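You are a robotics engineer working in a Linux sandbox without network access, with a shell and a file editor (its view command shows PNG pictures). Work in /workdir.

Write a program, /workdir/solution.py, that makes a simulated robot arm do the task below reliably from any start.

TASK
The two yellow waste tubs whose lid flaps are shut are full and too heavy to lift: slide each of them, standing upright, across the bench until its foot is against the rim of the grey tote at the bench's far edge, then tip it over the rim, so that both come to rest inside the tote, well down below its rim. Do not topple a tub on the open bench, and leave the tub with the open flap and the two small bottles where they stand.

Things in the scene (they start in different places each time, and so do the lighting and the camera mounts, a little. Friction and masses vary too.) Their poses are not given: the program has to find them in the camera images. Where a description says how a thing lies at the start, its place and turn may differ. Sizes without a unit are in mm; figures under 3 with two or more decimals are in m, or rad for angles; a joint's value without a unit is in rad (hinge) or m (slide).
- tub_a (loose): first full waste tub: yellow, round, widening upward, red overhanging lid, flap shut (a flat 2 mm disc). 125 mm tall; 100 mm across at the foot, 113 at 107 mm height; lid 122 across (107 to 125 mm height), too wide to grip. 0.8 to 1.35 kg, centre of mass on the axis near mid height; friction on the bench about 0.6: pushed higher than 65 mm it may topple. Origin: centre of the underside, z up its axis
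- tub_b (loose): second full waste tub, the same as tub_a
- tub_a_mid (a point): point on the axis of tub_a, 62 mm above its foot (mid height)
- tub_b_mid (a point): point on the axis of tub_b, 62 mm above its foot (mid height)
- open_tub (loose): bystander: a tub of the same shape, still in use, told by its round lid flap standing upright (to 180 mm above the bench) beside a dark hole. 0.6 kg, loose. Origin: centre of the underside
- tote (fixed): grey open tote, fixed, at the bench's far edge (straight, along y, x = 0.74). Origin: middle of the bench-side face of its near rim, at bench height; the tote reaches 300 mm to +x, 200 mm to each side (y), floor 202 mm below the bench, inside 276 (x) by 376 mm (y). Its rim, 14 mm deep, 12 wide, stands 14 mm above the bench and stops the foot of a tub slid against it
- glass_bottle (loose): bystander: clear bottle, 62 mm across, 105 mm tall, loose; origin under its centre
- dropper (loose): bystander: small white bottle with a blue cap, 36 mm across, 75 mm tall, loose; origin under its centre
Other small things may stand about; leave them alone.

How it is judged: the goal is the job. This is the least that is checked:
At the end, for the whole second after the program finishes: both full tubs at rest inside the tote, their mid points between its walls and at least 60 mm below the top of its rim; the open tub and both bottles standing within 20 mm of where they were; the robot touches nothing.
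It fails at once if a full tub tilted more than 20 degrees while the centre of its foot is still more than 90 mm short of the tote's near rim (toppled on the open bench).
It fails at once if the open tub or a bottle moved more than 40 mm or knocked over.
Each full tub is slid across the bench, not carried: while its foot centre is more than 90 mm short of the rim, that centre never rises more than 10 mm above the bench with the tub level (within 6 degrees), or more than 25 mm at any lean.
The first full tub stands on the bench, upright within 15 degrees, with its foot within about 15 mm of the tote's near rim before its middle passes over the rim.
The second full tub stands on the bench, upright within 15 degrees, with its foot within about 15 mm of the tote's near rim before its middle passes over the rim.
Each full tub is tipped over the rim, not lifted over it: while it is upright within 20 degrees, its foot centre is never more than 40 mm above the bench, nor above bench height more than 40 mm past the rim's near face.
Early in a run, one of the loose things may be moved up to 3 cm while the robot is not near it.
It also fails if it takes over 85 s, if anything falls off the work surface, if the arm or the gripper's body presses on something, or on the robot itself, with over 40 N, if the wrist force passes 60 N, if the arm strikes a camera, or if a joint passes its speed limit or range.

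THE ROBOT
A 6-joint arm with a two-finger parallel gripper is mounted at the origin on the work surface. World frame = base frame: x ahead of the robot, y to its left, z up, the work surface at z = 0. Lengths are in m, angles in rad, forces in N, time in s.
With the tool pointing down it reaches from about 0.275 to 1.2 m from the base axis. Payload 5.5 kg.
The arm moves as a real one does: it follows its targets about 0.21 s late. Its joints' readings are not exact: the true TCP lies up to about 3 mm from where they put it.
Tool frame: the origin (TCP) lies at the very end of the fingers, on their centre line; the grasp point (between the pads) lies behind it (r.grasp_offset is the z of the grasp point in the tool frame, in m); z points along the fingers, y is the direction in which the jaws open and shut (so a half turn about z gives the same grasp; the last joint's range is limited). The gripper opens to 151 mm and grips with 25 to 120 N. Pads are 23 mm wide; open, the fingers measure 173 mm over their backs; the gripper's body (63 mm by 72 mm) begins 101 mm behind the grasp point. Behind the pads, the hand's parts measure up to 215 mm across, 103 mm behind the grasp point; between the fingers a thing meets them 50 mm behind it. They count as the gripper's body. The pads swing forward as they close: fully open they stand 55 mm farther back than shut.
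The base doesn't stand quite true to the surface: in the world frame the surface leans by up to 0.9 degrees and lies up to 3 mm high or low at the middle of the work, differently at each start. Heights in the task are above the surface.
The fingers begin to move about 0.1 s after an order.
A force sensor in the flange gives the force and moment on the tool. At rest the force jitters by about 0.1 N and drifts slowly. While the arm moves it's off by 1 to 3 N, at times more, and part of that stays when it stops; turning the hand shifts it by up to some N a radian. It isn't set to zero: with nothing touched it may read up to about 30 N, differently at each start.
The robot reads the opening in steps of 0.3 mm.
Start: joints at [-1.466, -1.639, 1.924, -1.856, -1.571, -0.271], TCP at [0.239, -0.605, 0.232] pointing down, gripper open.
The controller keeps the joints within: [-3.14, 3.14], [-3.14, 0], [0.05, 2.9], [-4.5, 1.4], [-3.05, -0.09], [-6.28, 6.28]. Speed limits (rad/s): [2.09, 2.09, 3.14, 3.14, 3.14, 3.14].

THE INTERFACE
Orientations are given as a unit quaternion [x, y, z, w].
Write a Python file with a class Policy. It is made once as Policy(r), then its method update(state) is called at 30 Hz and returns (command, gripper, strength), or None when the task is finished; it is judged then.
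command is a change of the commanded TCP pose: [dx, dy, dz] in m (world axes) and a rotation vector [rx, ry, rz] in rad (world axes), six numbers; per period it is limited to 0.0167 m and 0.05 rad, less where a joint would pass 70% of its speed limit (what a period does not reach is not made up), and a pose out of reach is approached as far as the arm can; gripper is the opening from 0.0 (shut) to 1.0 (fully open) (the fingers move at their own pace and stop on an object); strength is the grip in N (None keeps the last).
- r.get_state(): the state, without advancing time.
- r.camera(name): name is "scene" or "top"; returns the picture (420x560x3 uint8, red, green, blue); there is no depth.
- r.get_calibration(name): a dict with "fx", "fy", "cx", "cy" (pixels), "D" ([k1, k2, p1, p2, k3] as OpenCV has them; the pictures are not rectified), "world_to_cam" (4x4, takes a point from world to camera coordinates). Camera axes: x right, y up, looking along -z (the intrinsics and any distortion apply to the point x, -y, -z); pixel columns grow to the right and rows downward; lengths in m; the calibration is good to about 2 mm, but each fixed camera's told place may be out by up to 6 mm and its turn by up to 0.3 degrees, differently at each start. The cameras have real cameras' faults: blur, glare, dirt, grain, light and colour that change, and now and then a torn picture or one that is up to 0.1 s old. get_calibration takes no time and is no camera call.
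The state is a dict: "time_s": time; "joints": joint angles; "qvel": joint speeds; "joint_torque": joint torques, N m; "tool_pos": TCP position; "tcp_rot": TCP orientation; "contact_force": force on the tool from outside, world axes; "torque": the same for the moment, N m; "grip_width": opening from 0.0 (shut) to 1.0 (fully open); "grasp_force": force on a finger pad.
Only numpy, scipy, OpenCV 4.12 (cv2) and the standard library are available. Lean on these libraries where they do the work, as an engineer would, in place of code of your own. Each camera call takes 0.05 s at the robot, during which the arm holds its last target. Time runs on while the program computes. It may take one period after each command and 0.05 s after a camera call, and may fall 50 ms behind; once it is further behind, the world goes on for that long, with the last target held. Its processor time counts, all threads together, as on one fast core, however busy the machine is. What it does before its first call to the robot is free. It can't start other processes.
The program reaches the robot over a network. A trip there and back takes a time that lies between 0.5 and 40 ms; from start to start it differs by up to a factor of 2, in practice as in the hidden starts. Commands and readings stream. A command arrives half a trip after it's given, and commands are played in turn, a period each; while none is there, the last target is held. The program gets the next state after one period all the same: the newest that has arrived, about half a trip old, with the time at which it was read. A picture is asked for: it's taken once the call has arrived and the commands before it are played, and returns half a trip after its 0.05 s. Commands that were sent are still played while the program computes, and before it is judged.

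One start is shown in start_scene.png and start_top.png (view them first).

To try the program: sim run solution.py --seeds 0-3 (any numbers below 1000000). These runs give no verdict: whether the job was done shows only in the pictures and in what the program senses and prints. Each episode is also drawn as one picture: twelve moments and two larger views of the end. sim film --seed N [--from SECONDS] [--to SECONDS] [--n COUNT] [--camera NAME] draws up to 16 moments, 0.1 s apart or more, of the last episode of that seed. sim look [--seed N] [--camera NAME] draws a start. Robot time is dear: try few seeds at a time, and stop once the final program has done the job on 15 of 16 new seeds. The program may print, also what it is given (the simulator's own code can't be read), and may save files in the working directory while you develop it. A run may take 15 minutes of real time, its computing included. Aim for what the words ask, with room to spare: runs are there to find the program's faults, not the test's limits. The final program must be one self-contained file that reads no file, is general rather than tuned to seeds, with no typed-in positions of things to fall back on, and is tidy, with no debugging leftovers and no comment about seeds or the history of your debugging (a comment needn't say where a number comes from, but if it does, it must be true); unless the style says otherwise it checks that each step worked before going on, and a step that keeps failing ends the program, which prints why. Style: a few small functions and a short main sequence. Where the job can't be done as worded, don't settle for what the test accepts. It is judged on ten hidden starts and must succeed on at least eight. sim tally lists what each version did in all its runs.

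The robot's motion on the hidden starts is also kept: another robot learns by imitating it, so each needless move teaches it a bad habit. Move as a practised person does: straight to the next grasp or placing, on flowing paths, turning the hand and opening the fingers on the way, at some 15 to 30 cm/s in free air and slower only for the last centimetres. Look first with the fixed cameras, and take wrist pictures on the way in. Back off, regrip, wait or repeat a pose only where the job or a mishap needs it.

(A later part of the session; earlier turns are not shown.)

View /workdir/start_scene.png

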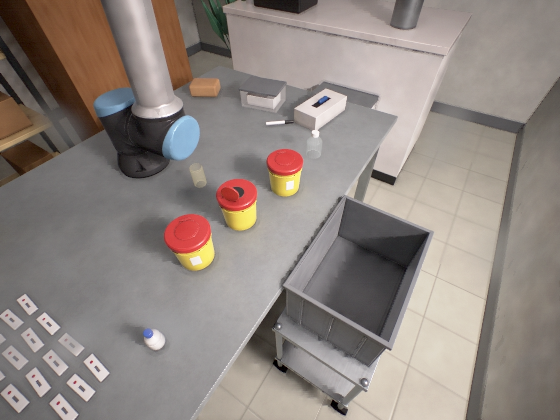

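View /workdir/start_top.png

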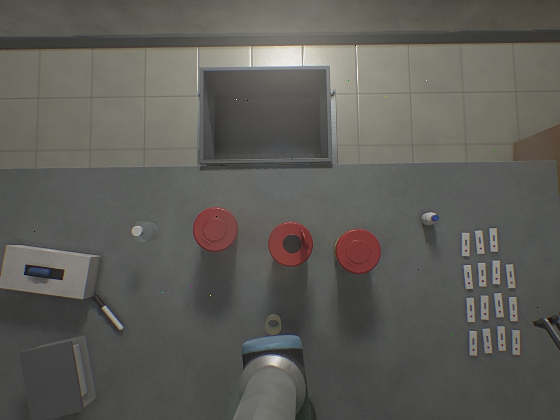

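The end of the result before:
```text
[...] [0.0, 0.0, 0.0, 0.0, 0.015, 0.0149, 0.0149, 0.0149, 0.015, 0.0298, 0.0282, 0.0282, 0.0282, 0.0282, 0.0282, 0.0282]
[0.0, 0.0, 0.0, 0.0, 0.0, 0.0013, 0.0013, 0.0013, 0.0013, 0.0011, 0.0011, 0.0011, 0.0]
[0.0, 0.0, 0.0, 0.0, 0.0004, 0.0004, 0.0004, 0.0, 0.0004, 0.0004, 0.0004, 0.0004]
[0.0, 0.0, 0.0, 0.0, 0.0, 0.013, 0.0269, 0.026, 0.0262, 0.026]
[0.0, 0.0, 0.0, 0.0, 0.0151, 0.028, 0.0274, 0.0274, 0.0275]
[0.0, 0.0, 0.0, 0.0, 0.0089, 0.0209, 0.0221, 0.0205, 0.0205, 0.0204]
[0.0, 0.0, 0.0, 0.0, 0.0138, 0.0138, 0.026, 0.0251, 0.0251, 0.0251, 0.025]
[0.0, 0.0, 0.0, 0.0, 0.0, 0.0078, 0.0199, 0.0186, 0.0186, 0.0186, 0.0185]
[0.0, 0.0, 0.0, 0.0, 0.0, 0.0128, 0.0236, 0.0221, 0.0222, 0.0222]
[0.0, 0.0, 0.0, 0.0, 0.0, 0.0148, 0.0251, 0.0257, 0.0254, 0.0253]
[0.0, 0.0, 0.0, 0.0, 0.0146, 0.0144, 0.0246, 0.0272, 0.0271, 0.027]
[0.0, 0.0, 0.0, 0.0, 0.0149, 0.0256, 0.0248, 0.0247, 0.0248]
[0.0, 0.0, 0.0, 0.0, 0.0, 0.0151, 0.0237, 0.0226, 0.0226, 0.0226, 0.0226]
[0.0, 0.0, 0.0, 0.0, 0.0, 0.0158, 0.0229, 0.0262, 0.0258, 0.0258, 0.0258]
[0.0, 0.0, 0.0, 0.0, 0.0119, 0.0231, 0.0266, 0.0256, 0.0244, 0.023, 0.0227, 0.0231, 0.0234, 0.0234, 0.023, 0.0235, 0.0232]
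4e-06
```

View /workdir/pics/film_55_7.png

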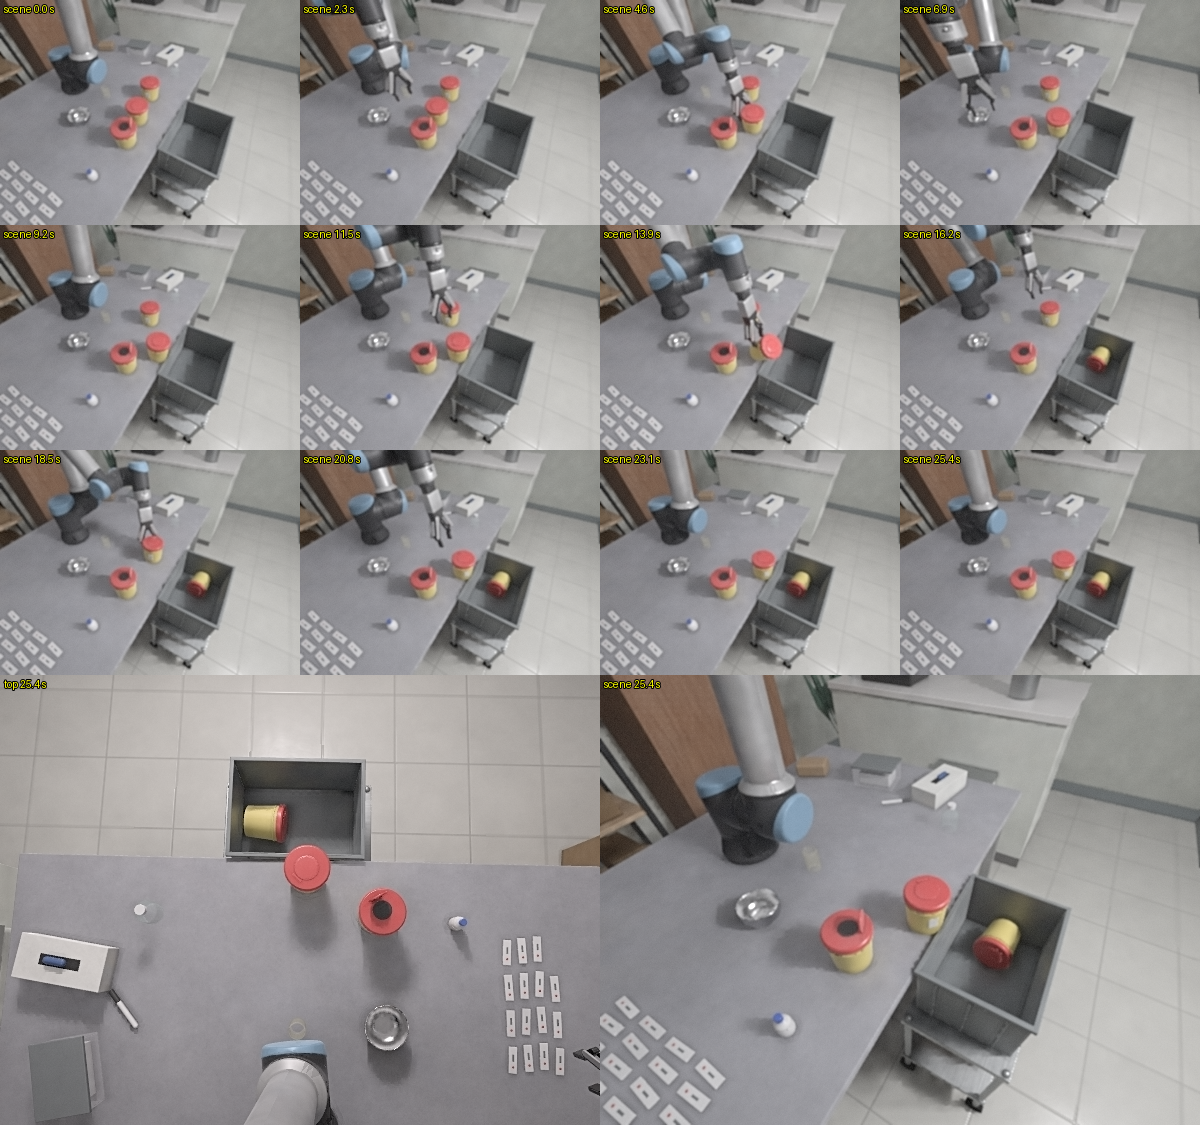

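```bash
cd /workdir; sed -n '/^# -* planning/,$p' solution.py | sed -n '/^def drop_room/,/^def fork_pose/p;/the job/,$p'; awk 'length>120' solution.py; python3 -m pyflakes solution.py 2>&1 | head -3; sim run solution.py --seeds 100-107
```

```text
def drop_room(y, other):
    """How far a tub tipped at y lands from another; room along x counts for more."""
    return np.hypot(1.5 * (other[0] - DROP_X), other[1] - y)


def plan_next(bench, hand, landed):
    """The tub to take next and its slide, such that the two tubs land well apart.

    `landed` is the place of the tub that is in the tote already, if there is one.
    """
    ys = [bench.tote_y + side * offset for side in (-1, 1) for offset in (0.035, 0.065, 0.09, 0.11, 0.125)]
    ys += [y for _, y in bench.full if abs(y - bench.tote_y) < 0.14]
    near_wall = [160 * max(abs(y - bench.tote_y) - 0.09, 0) ** 2 for y in ys]
    jobs = []
    for order in permutations(range(len(bench.full))):
        options = []
        for n, i in enumerate(order):
            posts = bench.bystanders() + [Post(bench.full[j], LID_R, TUB_H) for j in order[n + 1:]]
            options.append([plan_slide(bench.full[i], y, posts) for y in ys])
        way = 0.3 * distance(hand[:2], bench.full[order[0]])
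        for pick in product(range(len(ys)), repeat=len(order)):
            other = (DROP_X, ys[pick[1]]) if landed is None else landed
            crowding = 40 * max(0.2 - drop_room(ys[pick[0]], other), 0) ** 2
            cost = way + crowding + sum(slides[k].cost + near_wall[k] for slides, k in zip(options, pick))
            jobs.append((cost, order[0], options[0][pick[0]]))
    return min(jobs, key=lambda job: job[0])[1:]


def fork_pose(xy, yaw, back=0.0, z=PUSH_Z, tilt=TILT):
# ---------------------------------------------------------------- the job

def approach(arm, bench, slide):
    """Bring the fork behind the tub, just above lid height, where the camera sees past the hand."""
    ready = fork_pose(slide.xy[0], slide.yaw[0], back=0.05, z=READY_Z, tilt=0.7 * TILT)
    if distance(arm.pose[:3], ready[:3]) > 0.06:
        above = np.r_[ready[:2], travel_height(arm.pose, ready, bench), ready[3:]]
        if arm.pose[2] < above[2]:
            yield from arm.rise(above[2], back=0.03)
        yield from arm.move([above], FREE_SPEED)
    yield from arm.move([ready], max(distance(arm.pose[:3], ready[:3]) / 0.3, TOUCH_SPEED))


def look_again(arm, bench, tub):
    """Make sure of the tub's place before the fork comes down; True if anything has moved."""
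    moved = False
    for _ in range(4):
        if bench.glance():
            moved = True
            bench.glance()    # the first picture may have been torn
        if bench.in_view(tub):
            return moved
        yield from arm.hold(0.15)
    raise Mishap("the tub is out of sight")


def slide_and_tip(arm, slide):
    """Come down behind the tub, slide it against the rim and tip it over."""
    start, yaw, goal_y = slide.xy[0], slide.yaw[0], slide.xy[-1, 1]
    yield from arm.move([fork_pose(start, yaw, 0.042, LID_Z, 0.8 * TILT), fork_pose(start, yaw, STANDOFF)], DOWN_SPEED)
    yield from arm.move([fork_pose(start, yaw)], TOUCH_SPEED)
    course = list(map(fork_pose, slide.xy, slide.yaw))
    arc = tipping_arc(goal_y, slide.yaw[-1])
    yield from arm.move(course[:-1], SLIDE_SPEED)
    yield from arm.move([course[-1], arc[0]], SEAT_SPEED)
    if distance(start, slide.xy[-1]) > 0.05 and arm.state["grasp_force"] < 0.2:
        raise Mishap("the tub is not in the fork")
    yield from arm.move(arc, TIP_SPEED)


def wait_for_rest(arm, bench):
    """Wait until the load in the tote has stopped rolling."""
    middles = []
    for _ in range(30):
        yield from arm.hold(0.3)
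        bench.glance()
        middles.append(bench.load.xy)
        if len(middles) >= 3 and np.ptp(middles[-3:], axis=0).max() < 0.001:
            return
    print("The tubs in the tote still seem to move.")


def check_drop(bench, area_before):
    if bench.load.area < area_before + TUB_AREA:
        raise Mishap("the tipped tub did not show up in the tote")


def clear_bench(arm, bench):
    """Put the full tubs into the tote, one after the other."""
    landed = bench.load.xy if len(bench.full) == 1 else None
    area_before = 0.0
    while bench.full:
        index, slide = plan_next(bench, arm.pose, landed)
        yield from approach(arm, bench, slide)
        changed = yield from look_again(arm, bench, bench.full[index])
        if landed is not None:
            check_drop(bench, area_before)
            landed = bench.load.xy
            changed |= drop_room(slide.xy[-1, 1], landed) < 0.13
        if changed:
            index, slide = plan_next(bench, arm.pose, landed)
            yield from approach(arm, bench, slide)
        yield from arm.guarded(slide_and_tip(arm, slide))
        del bench.full[index]
        landed, area_before = (DROP_X, slide.xy[-1, 1]), bench.load.area
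    yield from arm.rise(LOW_Z, back=0.04)
    yield from wait_for_rest(arm, bench)
    check_drop(bench, area_before)


def survey(r):
    """Look at the bench and make sure that every tub is accounted for."""
    bench = Bench(r)
    least_load = {2: 0.0, 1: TUB_AREA, 0: 0.016}.get(len(bench.full), np.inf)
    if not bench.open or bench.load.area < least_load:
        raise Mishap(f"the tubs don't add up: {len(bench.full)} shut and {len(bench.open)} open ones are on the bench")
    return bench


def job(r, arm):
    for _ in range(MAX_MISHAPS):
        try:
            bench = survey(r)
            if bench.full:
                yield from clear_bench(arm, bench)
            print("Both full tubs are in the tote.")
            return
        except Mishap as mishap:
            print(f"Mishap: {mishap}.")
        if distance(arm.pose, arm.home) > 0.01:    # get out of the camera's view
            yield from arm.rise(arm.pose[2] + 0.01, back=0.02)
            yield from arm.rise(HIGH_Z, back=0.01)
            yield from arm.move([arm.home], FREE_SPEED)
        yield from arm.hold(0.5)
    print(f"Giving up after {MAX_MISHAPS} mishaps.")


class Policy:
    def __init__(self, r):
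        self.arm = Arm(r.get_state())
        self.commands = job(r, self.arm)

    def update(self, state):
        self.arm.state = state
        command = next(self.commands, None)
        return None if command is None else (command, GAP / FULL_GAP, STRENGTH)
SHAPES = np.array(list(product(np.radians([-50, -25, 0, 25]), (0.3, 0.9, 1.6), (0.25, 0.55), (-1, 0, 1), (0, 0.5, 1)))).T
seed 100: ran (17.42 s)
  peaks (forces smoothed over 0.04 s; joint_speed as a share of its limit): {'wrist_N': 5.98, 'joint_speed': 0.36}
  printed:
    Both full tubs are in the tote.
seed 101: ran (15.23 s)
  peaks (forces smoothed over 0.04 s; joint_speed as a share of its limit): {'wrist_N': 6.27, 'joint_speed': 0.36}
  printed:
    Both full tubs are in the tote.
seed 102: ran (16.44 s)
  peaks (forces smoothed over 0.04 s; joint_speed as a share of its limit): {'wrist_N': 4.48, 'joint_speed': 0.36}
  printed:
    Both full tubs are in the tote.
seed 103: ran (15.21 s)
  peaks (forces smoothed over 0.04 s; joint_speed as a share of its limit): {'wrist_N': 4.29, 'joint_speed': 0.35}
  printed:
    Both full tubs are in the tote.
seed 104: ran (15.76 s)
  peaks (forces smoothed over 0.04 s; joint_speed as a share of its limit): {'wrist_N': 5.33, 'joint_speed': 0.4}
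  printed:
    Both full tubs are in the tote.
seed 105: ran (16.91 s)
  peaks (forces smoothed over 0.04 s; joint_speed as a share of its limit): {'wrist_N': 5.61, 'joint_speed': 0.37}
  printed:
    Both full tubs are in the tote.
seed 106: ran (16.0 s)
  peaks (forces smoothed over 0.04 s; joint_speed as a share of its limit): {'wrist_N': 5.83, 'joint_speed': 0.38}
  printed:
    Both full tubs are in the tote.
seed 107: ran (16.94 s, 0.05 s of it while the program computed)
  peaks (forces smoothed over 0.04 s; joint_speed as a share of its limit): {'wrist_N': 6.02, 'joint_speed': 0.36}
  printed:
    Both full tubs are in the tote.
seed 100 drawn, picture: /workdir/pics/film_63_100.png
seed 101 drawn, picture: /workdir/pics/film_63_101.png
seed 102 drawn, picture: /workdir/pics/film_63_102.png
seed 103 drawn, picture: /workdir/pics/film_63_103.png
seed 104 drawn, picture: /workdir/pics/film_63_104.png
seed 105 drawn, picture: /workdir/pics/film_63_105.png
seed 106 drawn, picture: /workdir/pics/film_63_106.png
seed 107 drawn, picture: /workdir/pics/film_63_107.png
8 run
```

```bash
cd /workdir; cat > cmp.py <<'E'
import sys,cv2,numpy as np
o=[]
for f in sys.argv[1:]:
    a=cv2.imread(f);st=cv2.resize(a[:225,:300],(600,450),interpolation=cv2.INTER_CUBIC);en=a[675:,600:];top=a[675:,:600]
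    o.append(np.hstack([st[90:420,130:400],en[90:420,130:490],top[40:370,120:490]]))
cv2.imwrite('m.png',np.vstack([np.hstack(o[k:k+2]) for k in range(0,len(o),2)]))
E
python3 cmp.py pics/film_63_10?.png
```

View /workdir/m.png

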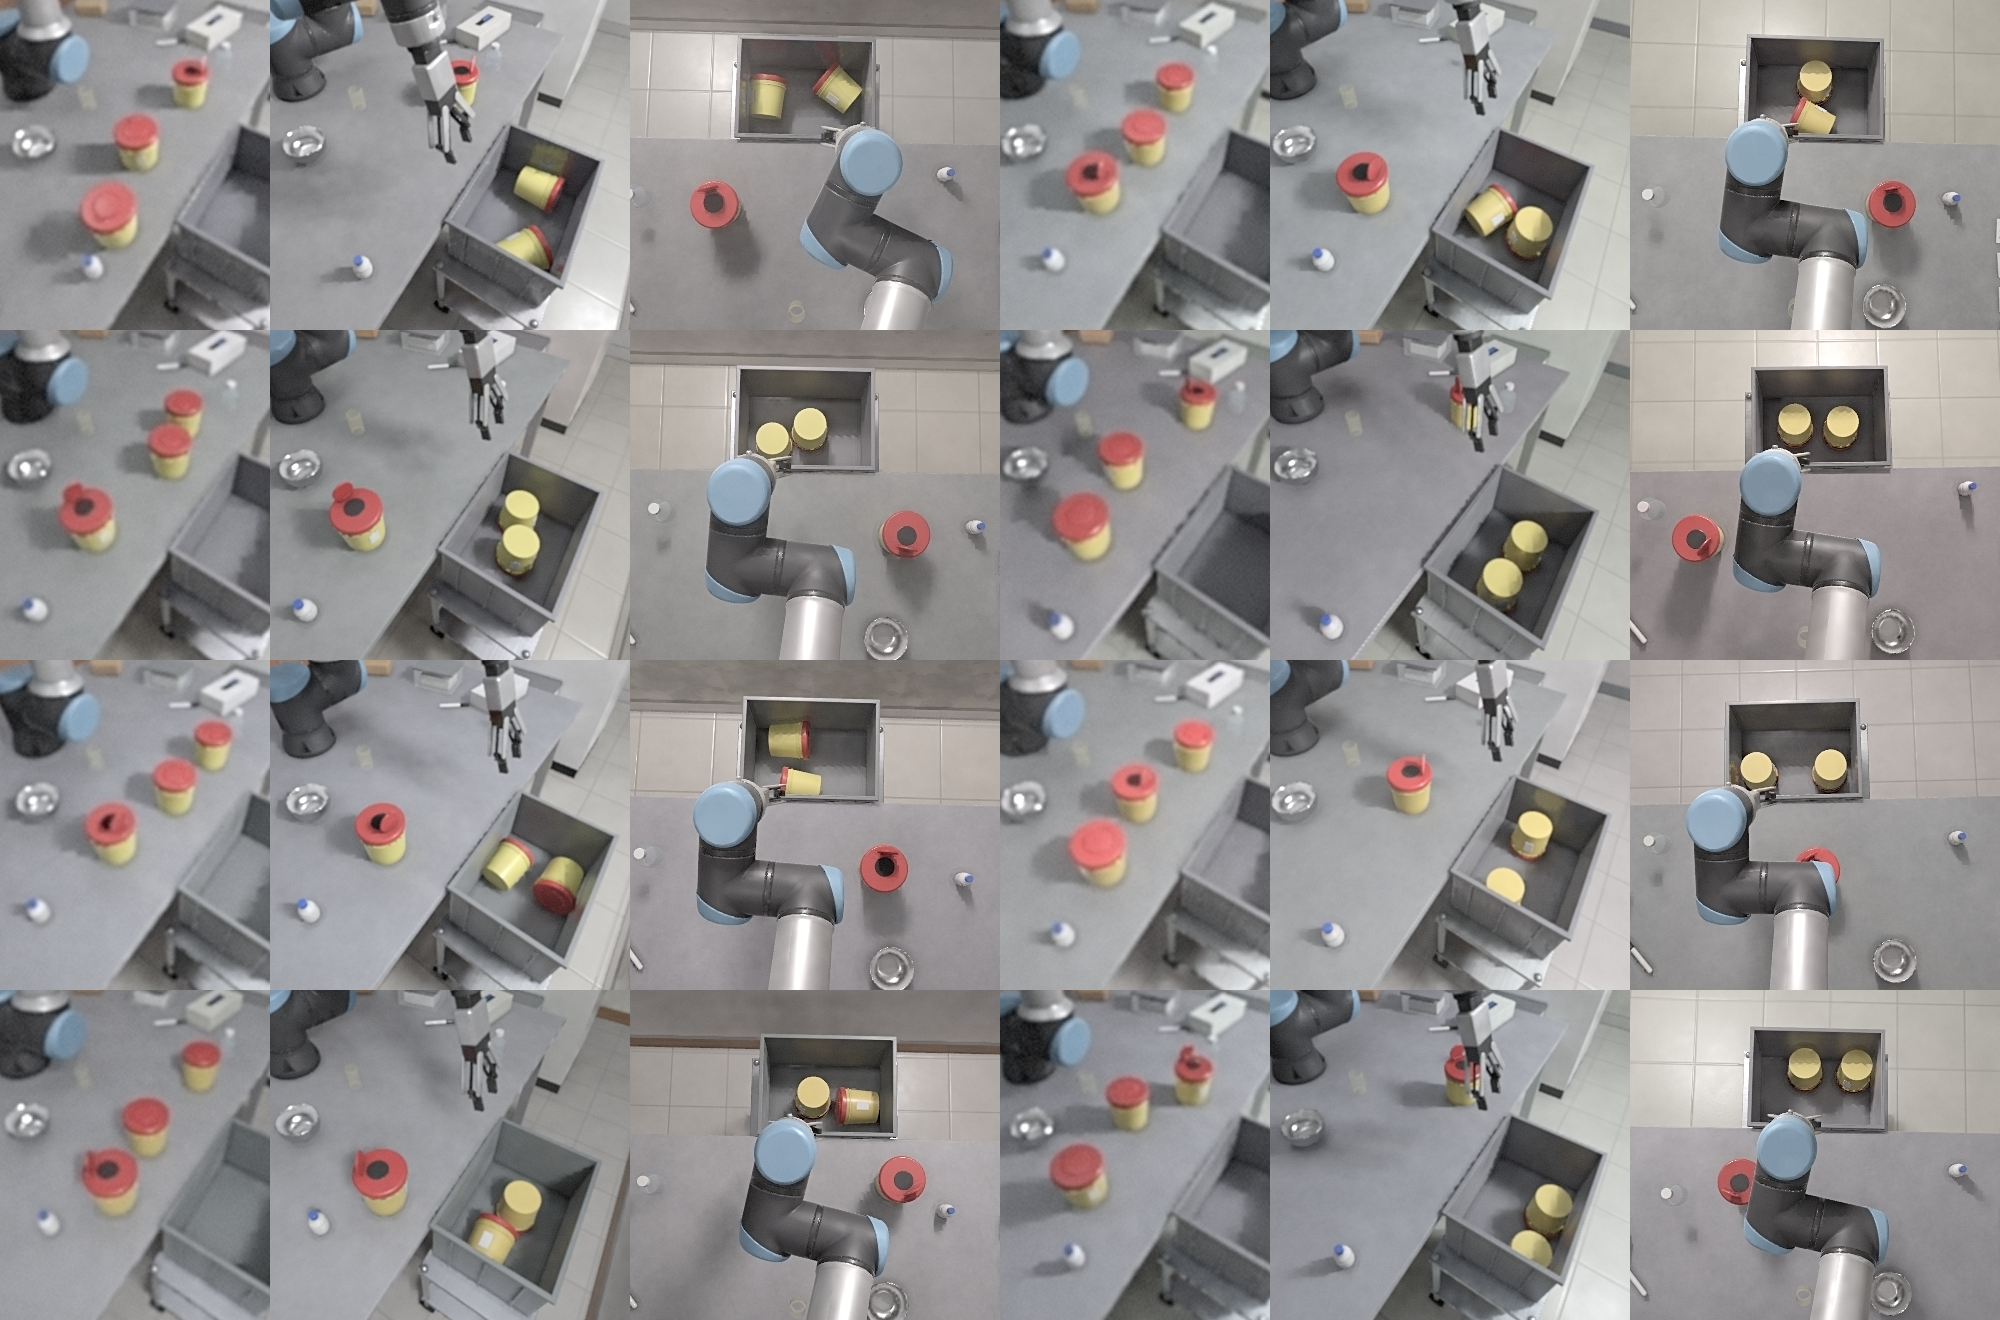

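```bash
cd /workdir; python3 - <<'E'
import ast
s=open('solution.py').read()
t=s.replace("""SHAPES = np.array(list(product(np.radians([-50, -25, 0, 25]), (0.3, 0.9, 1.6), (0.25, 0.55), (-1, 0, 1), (0, 0.5, 1)))).T
""","""SHAPES = np.array(list(product(
    np.radians([-50, -25, 0, 25]),    # first heading, off the straight line
    (0.3, 0.9, 1.6),                  # last heading, as a share of the straight line's
    (0.25, 0.55),                     # length of the run-in
    (-1, 0, 1),                       # the fork's skew at the start, as a share of MAX_SKEW
    (0, 0.5, 1)))).T                  # and at the rim
""")
assert t!=s and ast.dump(ast.parse(s))==ast.dump(ast.parse(t))
open('solution.py','w').write(t)
E
sim film --seed 105 --from 0 --to 12 --n 16 --camera top; sim run solution.py --seeds 108-115 | grep -v printed; python3 cmp.py $(ls pics/film_*_10[89].png pics/film_*_11[0-5].png)
```

View /workdir/m.png

View /workdir/pics/part_5_105.png

```text
picture: /workdir/pics/part_5_105.png
seed 108: ran (16.77 s)
  peaks (forces smoothed over 0.04 s; joint_speed as a share of its limit): {'wrist_N': 6.48, 'joint_speed': 0.35}
    Both full tubs are in the tote.
seed 109: ran (17.44 s)
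  peaks (forces smoothed over 0.04 s; joint_speed as a share of its limit): {'wrist_N': 5.49, 'joint_speed': 0.46}
    Both full tubs are in the tote.
seed 110: ran (16.92 s)
  peaks (forces smoothed over 0.04 s; joint_speed as a share of its limit): {'wrist_N': 6.7, 'joint_speed': 0.32}
    Both full tubs are in the tote.
seed 111: ran (15.73 s)
  peaks (forces smoothed over 0.04 s; joint_speed as a share of its limit): {'wrist_N': 6.11, 'joint_speed': 0.4}
    Both full tubs are in the tote.
seed 112: ran (20.6 s)
  peaks (forces smoothed over 0.04 s; joint_speed as a share of its limit): {'wrist_N': 5.34, 'joint_speed': 0.44}
    Both full tubs are in the tote.
seed 113: ran (14.7 s)
  peaks (forces smoothed over 0.04 s; joint_speed as a share of its limit): {'wrist_N': 5.65, 'joint_speed': 0.39}
    Both full tubs are in the tote.
seed 114: ran (14.78 s, 0.05 s of it while the program computed)
  peaks (forces smoothed over 0.04 s; joint_speed as a share of its limit): {'wrist_N': 5.1, 'joint_speed': 0.32}
    Both full tubs are in the tote.
seed 115: ran (32.61 s)
  peaks (forces smoothed over 0.04 s; joint_speed as a share of its limit): {'wrist_N': 4.27, 'joint_speed': 0.49}
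    Mishap: the tipped tub did not show up in the tote.
    The tubs in the tote still seem to move.
    Both full tubs are in the tote.
seed 108 drawn, picture: /workdir/pics/film_71_108.png
seed 109 drawn, picture: /workdir/pics/film_71_109.png
seed 110 drawn, picture: /workdir/pics/film_71_110.png
seed 111 drawn, picture: /workdir/pics/film_71_111.png
seed 112 drawn, picture: /workdir/pics/film_71_112.png
seed 113 drawn, picture: /workdir/pics/film_71_113.png
seed 114 drawn, picture: /workdir/pics/film_71_114.png
seed 115 drawn, picture: /workdir/pics/film_71_115.png
8 run
```

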